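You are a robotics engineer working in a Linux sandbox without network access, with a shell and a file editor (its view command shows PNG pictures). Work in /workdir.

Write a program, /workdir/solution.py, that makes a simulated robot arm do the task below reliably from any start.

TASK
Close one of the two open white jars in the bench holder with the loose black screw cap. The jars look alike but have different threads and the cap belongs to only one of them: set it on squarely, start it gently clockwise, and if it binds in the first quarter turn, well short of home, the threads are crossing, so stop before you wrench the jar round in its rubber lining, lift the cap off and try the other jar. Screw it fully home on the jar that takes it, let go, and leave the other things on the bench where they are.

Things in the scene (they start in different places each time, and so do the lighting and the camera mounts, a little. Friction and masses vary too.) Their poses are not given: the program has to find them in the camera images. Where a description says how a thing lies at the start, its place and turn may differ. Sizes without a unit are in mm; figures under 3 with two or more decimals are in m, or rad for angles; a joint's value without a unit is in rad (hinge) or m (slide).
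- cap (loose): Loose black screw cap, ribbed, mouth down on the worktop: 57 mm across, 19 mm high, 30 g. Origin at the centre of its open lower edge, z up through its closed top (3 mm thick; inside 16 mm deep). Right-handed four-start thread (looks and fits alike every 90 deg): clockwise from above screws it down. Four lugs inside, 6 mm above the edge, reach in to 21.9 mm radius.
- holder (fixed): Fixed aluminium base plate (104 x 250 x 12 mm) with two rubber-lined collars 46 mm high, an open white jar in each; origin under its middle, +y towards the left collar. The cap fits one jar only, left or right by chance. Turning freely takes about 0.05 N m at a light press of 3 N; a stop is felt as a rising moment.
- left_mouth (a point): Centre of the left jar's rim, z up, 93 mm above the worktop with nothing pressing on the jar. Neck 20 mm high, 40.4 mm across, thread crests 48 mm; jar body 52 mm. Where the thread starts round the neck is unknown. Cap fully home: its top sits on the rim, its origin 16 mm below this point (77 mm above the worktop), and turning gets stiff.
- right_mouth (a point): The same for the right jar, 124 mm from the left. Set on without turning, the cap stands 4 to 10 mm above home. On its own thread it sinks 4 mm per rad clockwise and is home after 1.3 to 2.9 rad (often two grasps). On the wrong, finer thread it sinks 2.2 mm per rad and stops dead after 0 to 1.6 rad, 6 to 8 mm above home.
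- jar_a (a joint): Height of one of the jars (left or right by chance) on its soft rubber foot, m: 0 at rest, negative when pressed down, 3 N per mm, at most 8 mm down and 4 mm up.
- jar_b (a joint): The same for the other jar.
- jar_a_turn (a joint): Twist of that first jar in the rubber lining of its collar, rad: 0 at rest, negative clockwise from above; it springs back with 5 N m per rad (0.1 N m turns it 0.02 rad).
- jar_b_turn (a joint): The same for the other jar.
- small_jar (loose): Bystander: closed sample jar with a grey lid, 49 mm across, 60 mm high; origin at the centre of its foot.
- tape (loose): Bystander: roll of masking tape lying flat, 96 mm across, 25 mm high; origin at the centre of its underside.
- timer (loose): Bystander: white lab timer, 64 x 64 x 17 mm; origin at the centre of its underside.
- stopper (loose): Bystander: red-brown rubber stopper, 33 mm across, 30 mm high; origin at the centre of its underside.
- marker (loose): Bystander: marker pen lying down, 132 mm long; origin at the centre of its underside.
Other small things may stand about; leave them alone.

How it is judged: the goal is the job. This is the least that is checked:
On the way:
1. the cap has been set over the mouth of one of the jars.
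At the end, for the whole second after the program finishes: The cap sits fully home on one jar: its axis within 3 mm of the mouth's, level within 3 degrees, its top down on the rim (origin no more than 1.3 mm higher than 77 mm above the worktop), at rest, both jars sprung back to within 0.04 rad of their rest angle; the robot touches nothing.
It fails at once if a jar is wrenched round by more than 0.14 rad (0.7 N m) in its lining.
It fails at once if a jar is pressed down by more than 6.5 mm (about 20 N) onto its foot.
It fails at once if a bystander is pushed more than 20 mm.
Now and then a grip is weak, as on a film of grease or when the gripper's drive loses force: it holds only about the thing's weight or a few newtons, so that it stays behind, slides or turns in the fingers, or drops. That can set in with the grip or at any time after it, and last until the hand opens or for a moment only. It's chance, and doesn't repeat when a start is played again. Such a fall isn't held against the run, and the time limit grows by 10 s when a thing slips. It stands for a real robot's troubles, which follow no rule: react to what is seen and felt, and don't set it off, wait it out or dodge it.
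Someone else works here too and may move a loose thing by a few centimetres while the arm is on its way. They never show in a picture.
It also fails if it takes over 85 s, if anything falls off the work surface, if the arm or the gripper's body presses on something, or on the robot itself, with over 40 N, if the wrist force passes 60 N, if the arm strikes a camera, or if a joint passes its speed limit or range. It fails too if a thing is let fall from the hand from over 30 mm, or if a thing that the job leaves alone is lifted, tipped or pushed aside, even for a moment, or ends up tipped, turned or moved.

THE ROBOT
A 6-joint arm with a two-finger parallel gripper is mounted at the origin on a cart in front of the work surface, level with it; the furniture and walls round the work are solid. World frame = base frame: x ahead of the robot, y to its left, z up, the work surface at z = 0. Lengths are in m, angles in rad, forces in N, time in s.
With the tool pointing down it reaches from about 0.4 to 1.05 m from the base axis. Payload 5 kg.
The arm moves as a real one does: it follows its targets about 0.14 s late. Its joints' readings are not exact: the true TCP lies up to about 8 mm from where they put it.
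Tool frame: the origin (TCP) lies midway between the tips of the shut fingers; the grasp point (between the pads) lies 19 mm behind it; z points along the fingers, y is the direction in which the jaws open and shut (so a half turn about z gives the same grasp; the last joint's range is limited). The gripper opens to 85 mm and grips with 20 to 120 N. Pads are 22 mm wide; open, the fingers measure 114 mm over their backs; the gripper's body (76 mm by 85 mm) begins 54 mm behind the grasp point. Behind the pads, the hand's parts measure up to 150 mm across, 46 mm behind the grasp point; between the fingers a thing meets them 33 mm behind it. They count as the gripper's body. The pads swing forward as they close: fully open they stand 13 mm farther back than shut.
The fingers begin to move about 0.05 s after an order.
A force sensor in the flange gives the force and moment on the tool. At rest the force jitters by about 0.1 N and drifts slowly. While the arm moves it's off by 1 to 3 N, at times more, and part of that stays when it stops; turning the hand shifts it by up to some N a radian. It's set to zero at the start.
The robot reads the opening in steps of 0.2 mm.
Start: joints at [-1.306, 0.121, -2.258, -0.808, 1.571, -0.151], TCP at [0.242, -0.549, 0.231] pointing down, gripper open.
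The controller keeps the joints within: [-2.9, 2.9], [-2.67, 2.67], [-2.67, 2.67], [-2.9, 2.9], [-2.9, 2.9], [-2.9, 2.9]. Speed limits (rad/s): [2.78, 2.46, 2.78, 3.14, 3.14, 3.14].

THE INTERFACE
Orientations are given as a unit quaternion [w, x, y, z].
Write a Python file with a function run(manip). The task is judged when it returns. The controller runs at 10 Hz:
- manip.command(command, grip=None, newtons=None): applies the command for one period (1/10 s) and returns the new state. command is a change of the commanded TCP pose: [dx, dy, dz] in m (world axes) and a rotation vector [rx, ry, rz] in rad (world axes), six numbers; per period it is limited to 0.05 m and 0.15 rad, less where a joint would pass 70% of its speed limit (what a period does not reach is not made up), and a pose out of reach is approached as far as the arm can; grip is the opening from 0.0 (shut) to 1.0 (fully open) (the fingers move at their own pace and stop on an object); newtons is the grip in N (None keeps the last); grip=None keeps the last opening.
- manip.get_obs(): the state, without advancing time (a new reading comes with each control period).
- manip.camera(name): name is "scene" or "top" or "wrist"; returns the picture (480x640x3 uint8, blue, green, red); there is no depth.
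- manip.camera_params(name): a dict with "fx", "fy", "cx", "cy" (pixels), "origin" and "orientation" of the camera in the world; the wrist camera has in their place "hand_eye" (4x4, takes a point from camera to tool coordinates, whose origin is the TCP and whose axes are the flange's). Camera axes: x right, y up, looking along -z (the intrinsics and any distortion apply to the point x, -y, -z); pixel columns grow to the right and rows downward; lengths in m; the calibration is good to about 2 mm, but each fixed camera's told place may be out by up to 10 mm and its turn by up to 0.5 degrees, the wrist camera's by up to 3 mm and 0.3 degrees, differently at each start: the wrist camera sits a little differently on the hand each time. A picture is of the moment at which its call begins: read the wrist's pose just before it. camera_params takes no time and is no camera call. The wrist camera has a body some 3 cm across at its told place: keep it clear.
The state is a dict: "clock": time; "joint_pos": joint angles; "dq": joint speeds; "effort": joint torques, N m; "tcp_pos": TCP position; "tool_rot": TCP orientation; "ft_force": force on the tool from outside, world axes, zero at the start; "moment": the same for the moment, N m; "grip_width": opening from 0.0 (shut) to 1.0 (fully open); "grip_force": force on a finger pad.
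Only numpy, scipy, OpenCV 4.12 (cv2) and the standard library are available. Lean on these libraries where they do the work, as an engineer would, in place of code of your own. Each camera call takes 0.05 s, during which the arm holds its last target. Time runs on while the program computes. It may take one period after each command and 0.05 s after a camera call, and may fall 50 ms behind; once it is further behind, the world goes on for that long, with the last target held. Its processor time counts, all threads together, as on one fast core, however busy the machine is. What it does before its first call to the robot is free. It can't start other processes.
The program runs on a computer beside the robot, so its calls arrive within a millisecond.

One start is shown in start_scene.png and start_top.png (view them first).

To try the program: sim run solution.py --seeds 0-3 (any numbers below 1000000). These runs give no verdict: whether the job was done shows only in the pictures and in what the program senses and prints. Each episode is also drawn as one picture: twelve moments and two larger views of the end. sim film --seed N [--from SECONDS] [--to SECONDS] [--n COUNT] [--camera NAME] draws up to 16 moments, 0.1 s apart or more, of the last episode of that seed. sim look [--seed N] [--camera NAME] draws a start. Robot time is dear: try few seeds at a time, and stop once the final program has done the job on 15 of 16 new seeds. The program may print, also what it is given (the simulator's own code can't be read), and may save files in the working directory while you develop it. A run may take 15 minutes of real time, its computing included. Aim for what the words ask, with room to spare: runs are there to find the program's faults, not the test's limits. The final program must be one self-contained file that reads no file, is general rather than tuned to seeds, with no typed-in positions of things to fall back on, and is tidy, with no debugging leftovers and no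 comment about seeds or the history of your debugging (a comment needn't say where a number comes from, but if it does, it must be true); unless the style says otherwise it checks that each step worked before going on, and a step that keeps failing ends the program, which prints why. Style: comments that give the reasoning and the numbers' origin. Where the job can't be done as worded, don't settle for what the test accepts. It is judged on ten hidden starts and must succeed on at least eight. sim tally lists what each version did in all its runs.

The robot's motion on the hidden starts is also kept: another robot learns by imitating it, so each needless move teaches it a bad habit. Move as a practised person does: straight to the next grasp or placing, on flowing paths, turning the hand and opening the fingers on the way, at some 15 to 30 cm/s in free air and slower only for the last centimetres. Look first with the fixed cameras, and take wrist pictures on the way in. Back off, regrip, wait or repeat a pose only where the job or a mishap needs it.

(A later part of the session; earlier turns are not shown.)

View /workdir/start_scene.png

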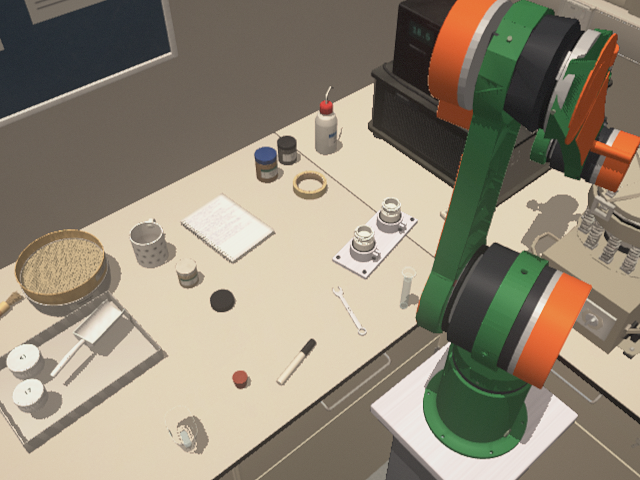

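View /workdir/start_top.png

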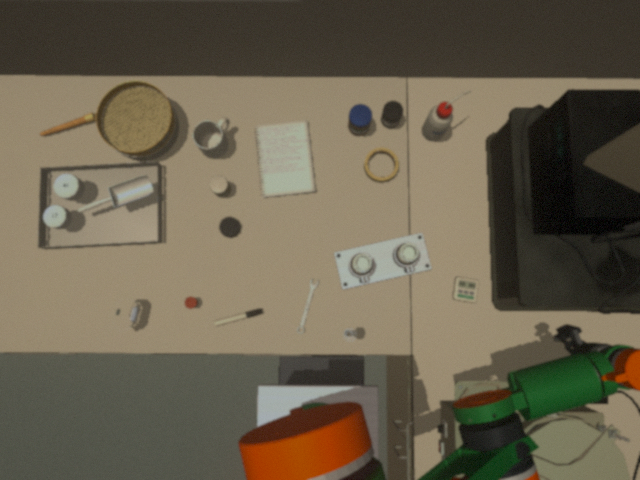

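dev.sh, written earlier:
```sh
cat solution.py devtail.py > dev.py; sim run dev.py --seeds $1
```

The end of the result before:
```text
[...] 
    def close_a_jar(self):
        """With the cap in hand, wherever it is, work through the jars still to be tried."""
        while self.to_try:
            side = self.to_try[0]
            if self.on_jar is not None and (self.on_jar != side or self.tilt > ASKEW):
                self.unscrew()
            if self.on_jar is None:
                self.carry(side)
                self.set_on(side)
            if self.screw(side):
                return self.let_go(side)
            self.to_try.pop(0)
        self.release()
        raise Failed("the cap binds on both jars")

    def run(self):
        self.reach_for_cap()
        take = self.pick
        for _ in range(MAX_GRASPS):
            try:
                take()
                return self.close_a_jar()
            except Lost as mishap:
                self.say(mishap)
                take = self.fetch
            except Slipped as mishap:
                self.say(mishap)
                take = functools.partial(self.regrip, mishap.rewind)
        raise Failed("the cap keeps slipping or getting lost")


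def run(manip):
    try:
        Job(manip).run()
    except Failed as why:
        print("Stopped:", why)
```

```bash
cd /workdir; export OMP_NUM_THREADS=1; cat dev.sh; cat > force.py <<'E'

Job.lean_needed = lambda self: 0.28
_yr = Job.yaw_range
def _narrow(self, side, height):
    lo, hi = _yr(self, side, height)
    b = arm_bearing(self.holder.home(side))
    return max(lo, b - 0.7), min(hi, b + 0.7)
Job.yaw_range = _narrow
E
cat solution.py force.py devtail.py > dev3.py; sim run dev3.py --seeds 101,105 2>&1 | tail -50
```

```text
cat solution.py devtail.py > dev.py; sim run dev.py --seeds $1
seed 101: ran (29.4 s)
  peaks (forces smoothed over 0.04 s; joint_speed as a share of its limit): {'wrist_N': 12.44, 'joint_speed': 0.28}
  printed:
      5.5 s  cap gripped
      9.9 s  set on the left jar, 9.8 mm above home
     12.0 s  stiff after 0.66 rad, 9.1 mm above home
     16.2 s  set on the right jar, 9.0 mm above home
     20.2 s  the hand can turn no further
     23.1 s  cap gripped
     24.3 s  the cap has slid in the fingers
     25.1 s  cap gripped
     26.8 s  stiff after 2.17 rad, 1.4 mm above home
     28.1 s  done: the cap is on the right jar, seen +0.2 mm from home
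    rec/70380.pkl peak Mz 0.32 Fz 8.1 Fxy 4.0 holder [ 0.55 -0.13  0.38] cap [0.53 0.21]
seed 105: ran (30.7 s)
  peaks (forces smoothed over 0.04 s; joint_speed as a share of its limit): {'wrist_N': 17.16, 'joint_speed': 0.28}; upsets: ['cap was moved 29 mm at 3.6 s']
  printed:
      6.0 s  cap gripped
     10.4 s  set on the left jar, 10.4 mm above home
     13.5 s  stiff after 1.02 rad, 9.0 mm above home
     18.1 s  set on the right jar, 9.3 mm above home
     22.1 s  the hand can turn no further
     24.9 s  cap gripped
     28.1 s  stiff after 2.36 rad, 1.5 mm above home
     29.4 s  done: the cap is on the right jar, seen +0.4 mm from home
    rec/74079.pkl peak Mz 0.28 Fz 7.4 Fxy 4.7 holder [ 0.56 -0.05  0.27] cap [0.52 0.26]
seed 101 drawn, picture: /workdir/pics/film_47_101.png
seed 105 drawn, picture: /workdir/pics/film_47_105.png
2 run
```

```bash
cd /workdir; export OMP_NUM_THREADS=1; md5sum solution.py; sim run solution.py --seeds 200-207 2>&1 | tail -110
```

```text
9ceaa3eb918a6baf5b4d091af4c028bd  solution.py
seed 200: ran (18.8 s)
  peaks (forces smoothed over 0.04 s; joint_speed as a share of its limit): {'wrist_N': 9.23, 'joint_speed': 0.25}
  printed:
      5.6 s  cap gripped
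     10.6 s  set on the left jar, 6.9 mm above home
     16.2 s  stiff after 1.94 rad, 0.6 mm above home
     17.5 s  done: the cap is on the left jar, seen +0.1 mm from home
seed 201: ran (18.05 s)
  peaks (forces smoothed over 0.04 s; joint_speed as a share of its limit): {'wrist_N': 12.41, 'joint_speed': 0.41}
  printed:
      5.8 s  cap gripped
     11.6 s  set on the left jar, 3.0 mm above home
     15.4 s  stiff after 1.30 rad, -0.2 mm above home
     16.8 s  done: the cap is on the left jar, seen -0.9 mm from home
seed 202: ran (28.35 s)
  peaks (forces smoothed over 0.04 s; joint_speed as a share of its limit): {'wrist_N': 9.84, 'joint_speed': 0.27}
  printed:
      6.0 s  cap gripped
     10.8 s  set on the left jar, 8.7 mm above home
     14.1 s  stiff after 1.10 rad, 6.8 mm above home
     19.2 s  set on the right jar, 7.7 mm above home
     25.7 s  stiff after 2.26 rad, 0.5 mm above home
     27.1 s  done: the cap is on the right jar, seen -0.4 mm from home
seed 203: ran (17.05 s)
  peaks (forces smoothed over 0.04 s; joint_speed as a share of its limit): {'wrist_N': 12.61, 'joint_speed': 0.25}; upsets: ['cap was moved 23 mm at 3.6 s']
  printed:
      5.5 s  cap gripped
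     10.0 s  set on the left jar, 5.3 mm above home
     14.4 s  stiff after 1.50 rad, 1.0 mm above home
     15.8 s  done: the cap is on the left jar, seen +0.9 mm from home
seed 204: ran (18.3 s)
  peaks (forces smoothed over 0.04 s; joint_speed as a share of its limit): {'wrist_N': 10.03, 'joint_speed': 0.29}
  printed:
      5.2 s  cap gripped
      9.8 s  set on the left jar, 6.4 mm above home
     15.7 s  stiff after 2.02 rad, -0.2 mm above home
     17.0 s  done: the cap is on the left jar, seen -1.1 mm from home
seed 205: ran (19.6 s)
  peaks (forces smoothed over 0.04 s; joint_speed as a share of its limit): {'wrist_N': 9.75, 'joint_speed': 0.46}; upsets: ['cap was moved 21 mm at 3.4 s']
  printed:
      5.5 s  cap gripped
     10.6 s  set on the left jar, 8.4 mm above home
     16.9 s  stiff after 2.22 rad, 1.2 mm above home
     18.3 s  done: the cap is on the left jar, seen +0.1 mm from home
seed 206: ran (28.15 s)
  peaks (forces smoothed over 0.04 s; joint_speed as a share of its limit): {'wrist_N': 9.72, 'joint_speed': 0.28}; upsets: ['cap was moved 22 mm at 3.9 s']
  printed:
      5.8 s  cap gripped
     11.1 s  set on the left jar, 8.5 mm above home
     13.9 s  stiff after 0.90 rad, 6.7 mm above home
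     18.9 s  set on the right jar, 9.0 mm above home
     25.5 s  stiff after 2.30 rad, 1.0 mm above home
     26.9 s  done: the cap is on the right jar, seen +0.8 mm from home
seed 207: ran (28.85 s)
  peaks (forces smoothed over 0.04 s; joint_speed as a share of its limit): {'wrist_N': 21.97, 'joint_speed': 0.4}; upsets: ['cap was moved 16 mm at 3.1 s']
  printed:
      6.0 s  cap gripped
     10.3 s  set on the left jar, 9.4 mm above home
     13.6 s  stiff after 1.06 rad, 7.3 mm above home
     18.4 s  set on the right jar, 9.6 mm above home
     26.2 s  stiff after 2.74 rad, 0.3 mm above home
     27.6 s  done: the cap is on the right jar, seen -0.2 mm from home
seed 200 drawn, picture: /workdir/pics/film_55_200.png
seed 201 drawn, picture: /workdir/pics/film_55_201.png
seed 202 drawn, picture: /workdir/pics/film_55_202.png
seed 203 drawn, picture: /workdir/pics/film_55_203.png
seed 204 drawn, picture: /workdir/pics/film_55_204.png
seed 205 drawn, picture: /workdir/pics/film_55_205.png
seed 206 drawn, picture: /workdir/pics/film_55_206.png
seed 207 drawn, picture: /workdir/pics/film_55_207.png
8 run
```

```bash
cd /workdir; export OMP_NUM_THREADS=1; sim run solution.py --seeds 208-215 2>&1 | tail -110
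```

View /workdir/pics/film_55_207.png

```text
seed 208: ran (25.3 s)
  peaks (forces smoothed over 0.04 s; joint_speed as a share of its limit): {'wrist_N': 13.52, 'joint_speed': 0.29}
  printed:
      5.5 s  cap gripped
      9.7 s  set on the left jar, 8.0 mm above home
     12.0 s  stiff after 0.74 rad, 6.6 mm above home
     17.1 s  set on the right jar, 7.3 mm above home
     22.7 s  stiff after 1.94 rad, 0.9 mm above home
     24.0 s  done: the cap is on the right jar, seen +0.3 mm from home
seed 209: ran (27.4 s)
  peaks (forces smoothed over 0.04 s; joint_speed as a share of its limit): {'wrist_N': 16.48, 'joint_speed': 0.28}
  printed:
      6.0 s  cap gripped
     10.6 s  set on the left jar, 8.3 mm above home
     13.0 s  stiff after 0.78 rad, 7.0 mm above home
     17.9 s  set on the right jar, 8.5 mm above home
     24.8 s  stiff after 2.38 rad, 0.4 mm above home
     26.1 s  done: the cap is on the right jar, seen -0.3 mm from home
seed 210: ran (26.95 s)
  peaks (forces smoothed over 0.04 s; joint_speed as a share of its limit): {'wrist_N': 11.85, 'joint_speed': 0.37}; upsets: ['cap was moved 23 mm at 3.4 s']
  printed:
      5.5 s  cap gripped
     10.2 s  set on the left jar, 9.4 mm above home
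     13.9 s  stiff after 1.26 rad, 7.7 mm above home
     19.6 s  set on the right jar, 5.3 mm above home
     24.3 s  stiff after 1.62 rad, 0.6 mm above home
     25.7 s  done: the cap is on the right jar, seen +0.1 mm from home
seed 211: ran (23.25 s)
  peaks (forces smoothed over 0.04 s; joint_speed as a share of its limit): {'wrist_N': 12.86, 'joint_speed': 0.21}; upsets: ['cap was moved 22 mm at 3.9 s']
  printed:
      6.3 s  cap gripped
      7.2 s  the grip has gone weak
      8.0 s  cap gripped
      9.3 s  the grip has gone weak
     10.9 s  cap gripped
     16.6 s  set on the left jar, 5.1 mm above home
     20.6 s  stiff after 1.34 rad, 0.8 mm above home
     21.9 s  done: the cap is on the left jar, seen +0.7 mm from home
seed 212: ran (27.7 s)
  peaks (forces smoothed over 0.04 s; joint_speed as a share of its limit): {'wrist_N': 15.06, 'joint_speed': 0.38}
  printed:
      5.5 s  cap gripped
     10.3 s  set on the left jar, 9.1 mm above home
     12.9 s  stiff after 0.82 rad, 7.6 mm above home
     17.6 s  set on the right jar, 9.6 mm above home
     25.1 s  stiff after 2.62 rad, 0.5 mm above home
     26.4 s  done: the cap is on the right jar, seen +0.4 mm from home
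seed 213: ran (19.25 s)
  peaks (forces smoothed over 0.04 s; joint_speed as a share of its limit): {'wrist_N': 15.95, 'joint_speed': 0.29}
  printed:
      6.1 s  cap gripped
     11.3 s  set on the left jar, 6.5 mm above home
     16.6 s  stiff after 1.82 rad, 0.8 mm above home
     17.9 s  done: the cap is on the left jar, seen +0.4 mm from home
seed 214: ran (27.3 s)
  peaks (forces smoothed over 0.04 s; joint_speed as a share of its limit): {'wrist_N': 10.24, 'joint_speed': 0.3}; upsets: ['cap was moved 24 mm at 3.6 s']
  printed:
      6.2 s  cap gripped
     11.2 s  set on the left jar, 7.7 mm above home
     13.4 s  stiff after 0.70 rad, 6.5 mm above home
     18.1 s  set on the right jar, 7.5 mm above home
     24.7 s  stiff after 2.26 rad, 0.1 mm above home
     26.0 s  done: the cap is on the right jar, seen -0.6 mm from home
seed 215: ran (18.6 s)
  peaks (forces smoothed over 0.04 s; joint_speed as a share of its limit): {'wrist_N': 12.03, 'joint_speed': 0.27}; upsets: ['cap was moved 25 mm at 3.4 s']
  printed:
      6.0 s  cap gripped
     11.9 s  set on the left jar, 5.0 mm above home
     16.0 s  stiff after 1.38 rad, 1.2 mm above home
     17.3 s  done: the cap is on the left jar, seen +0.4 mm from home
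seed 208 drawn, picture: /workdir/pics/film_63_208.png
seed 209 drawn, picture: /workdir/pics/film_63_209.png
seed 210 drawn, picture: /workdir/pics/film_63_210.png
seed 211 drawn, picture: /workdir/pics/film_63_211.png
seed 212 drawn, picture: /workdir/pics/film_63_212.png
seed 213 drawn, picture: /workdir/pics/film_63_213.png
seed 214 drawn, picture: /workdir/pics/film_63_214.png
seed 215 drawn, picture: /workdir/pics/film_63_215.png
8 run
```

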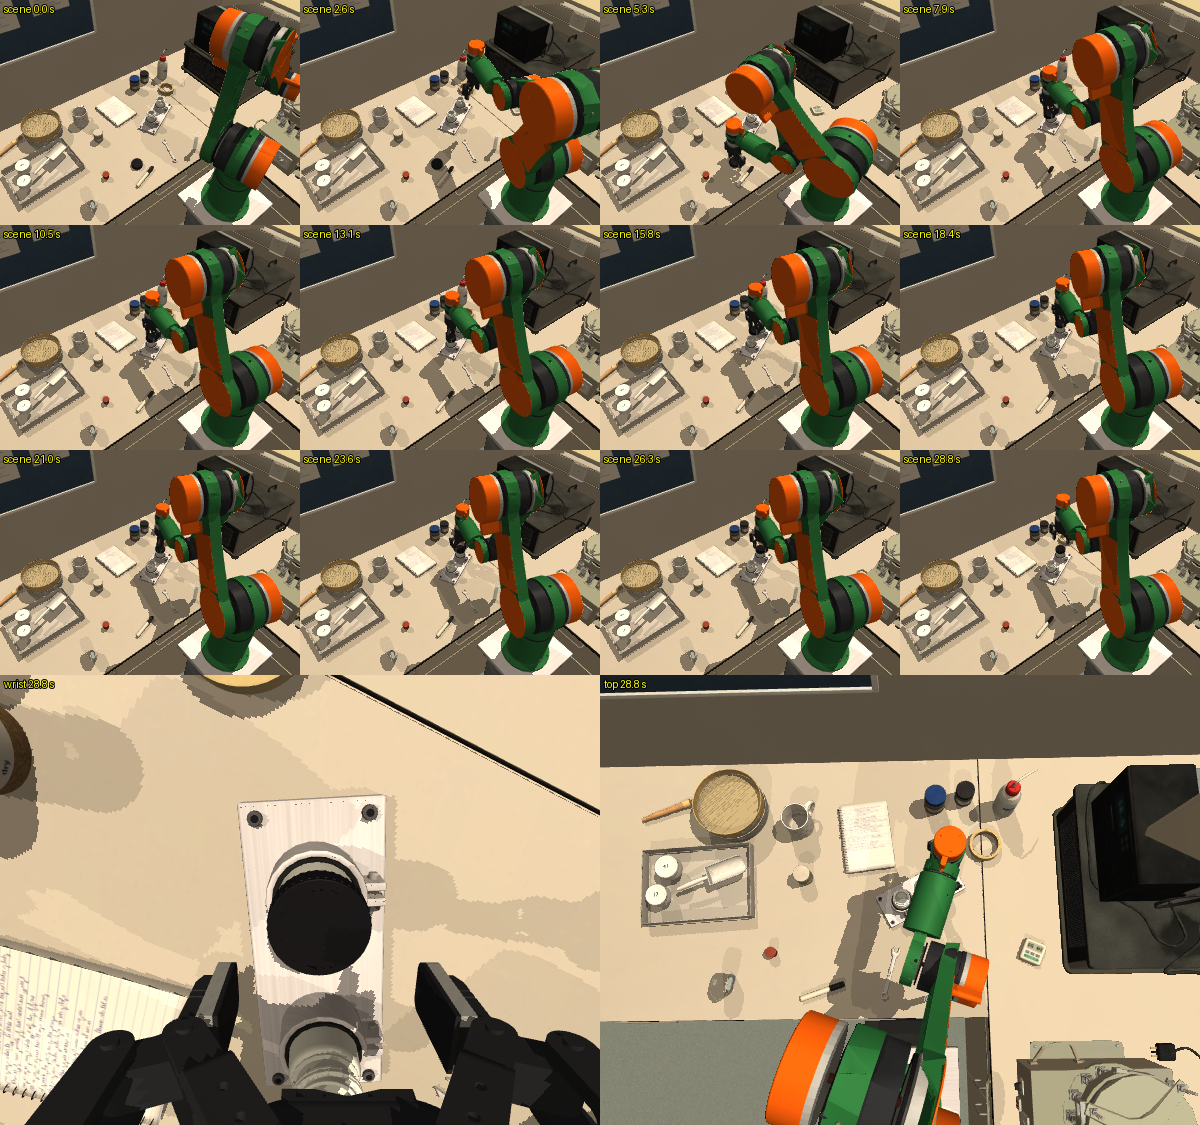

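View /workdir/pics/film_63_211.png

```bash
cd /workdir; md5sum solution.py; sim tally 2>&1 | tail -70
```

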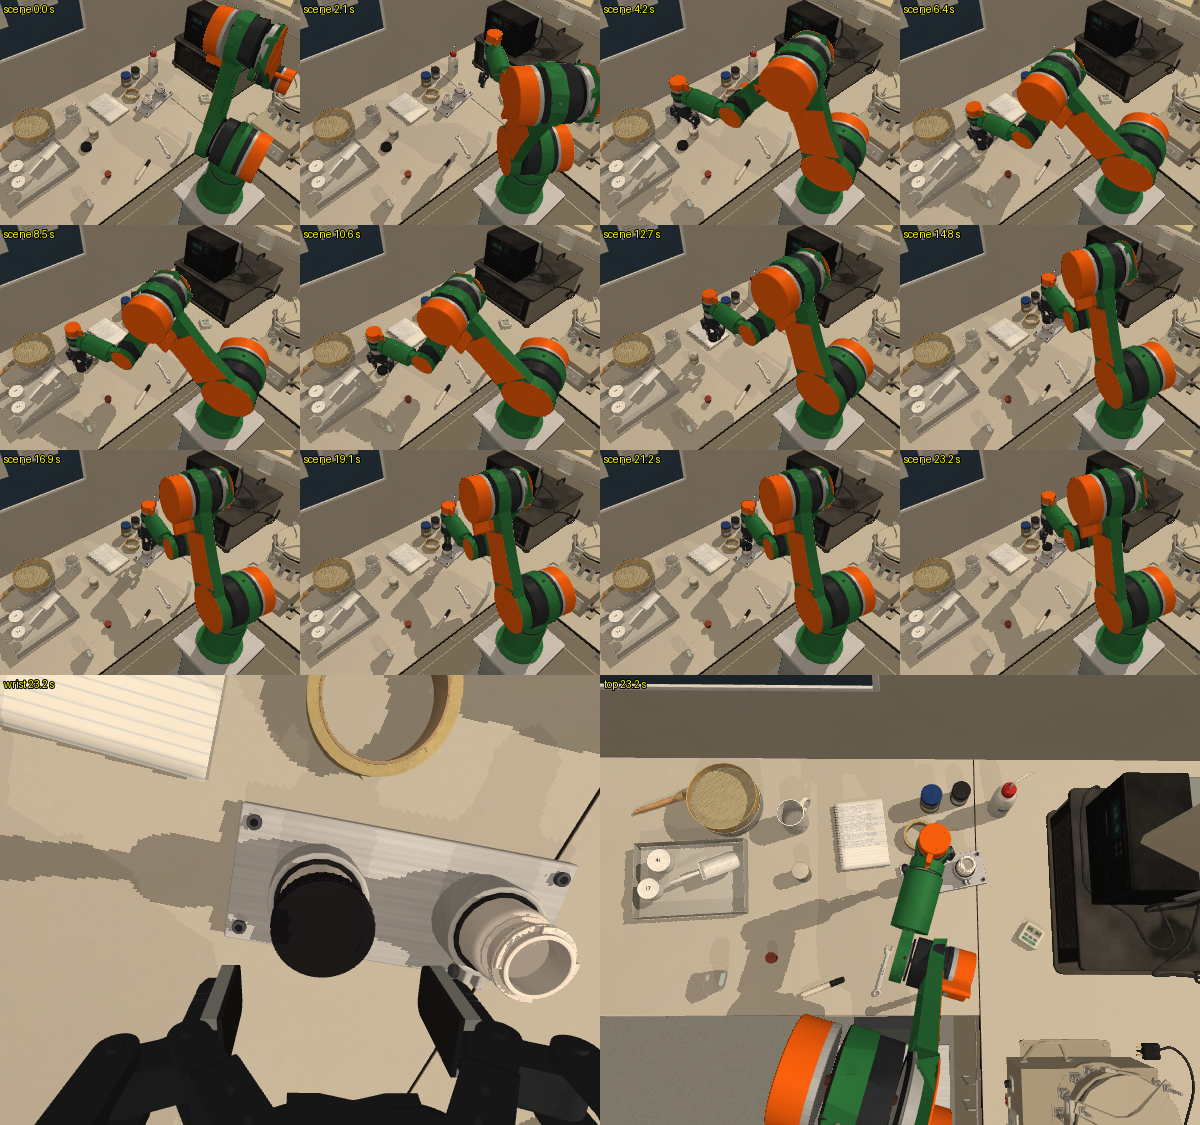

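```text
9ceaa3eb918a6baf5b4d091af4c028bd  solution.py
versions 1-2: 9 runs
version 3, dev.py: 1 runs, on seeds 0; peak wrist force 1 N, highest fall 0 mm, largest shift of a thing to be left alone 0 mm
version 4, dev.py: 1 runs, on seeds 0; peak wrist force 19 N, highest fall 0 mm, largest shift of a thing to be left alone 0 mm
version 5, dev.py: 4 runs, on seeds 1-4; peak wrist force 17 N, highest fall 12 mm, largest shift of a thing to be left alone 0 mm
version 6, dev.py: 2 runs, on seeds 2-3; peak wrist force 18 N, highest fall 0 mm, largest shift of a thing to be left alone 0 mm
version 7, dev.py: 6 runs, on seeds 10-15; peak wrist force 22 N, highest fall 0 mm, largest shift of a thing to be left alone 0 mm
version 8, dev.py: 8 runs, on seeds 20-27; peak wrist force 16 N, highest fall 0 mm, largest shift of a thing to be left alone 0 mm
version 9, dev2.py: 4 runs, on seeds 10-12,24; peak wrist force 15 N, highest fall 98 mm, largest shift of a thing to be left alone 0 mm
version 10, solution.py: 8 runs, on seeds 100-107; peak wrist force 19 N, highest fall 0 mm, largest shift of a thing to be left alone 0 mm
version 11, dev.py: 1 runs, on seeds 103; peak wrist force 13 N, highest fall 0 mm, largest shift of a thing to be left alone 0 mm
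version 12, dev.py: 1 runs, on seeds 103; peak wrist force 14 N, highest fall 0 mm, largest shift of a thing to be left alone 0 mm
version 13, dev3.py: 2 runs, on seeds 101,105; peak wrist force 17 N, highest fall 0 mm, largest shift of a thing to be left alone 0 mm
version 14, solution.py as it stands: 16 runs, on seeds 200-215; peak wrist force 22 N, highest fall 0 mm, largest shift of a thing to be left alone 0 mm
```

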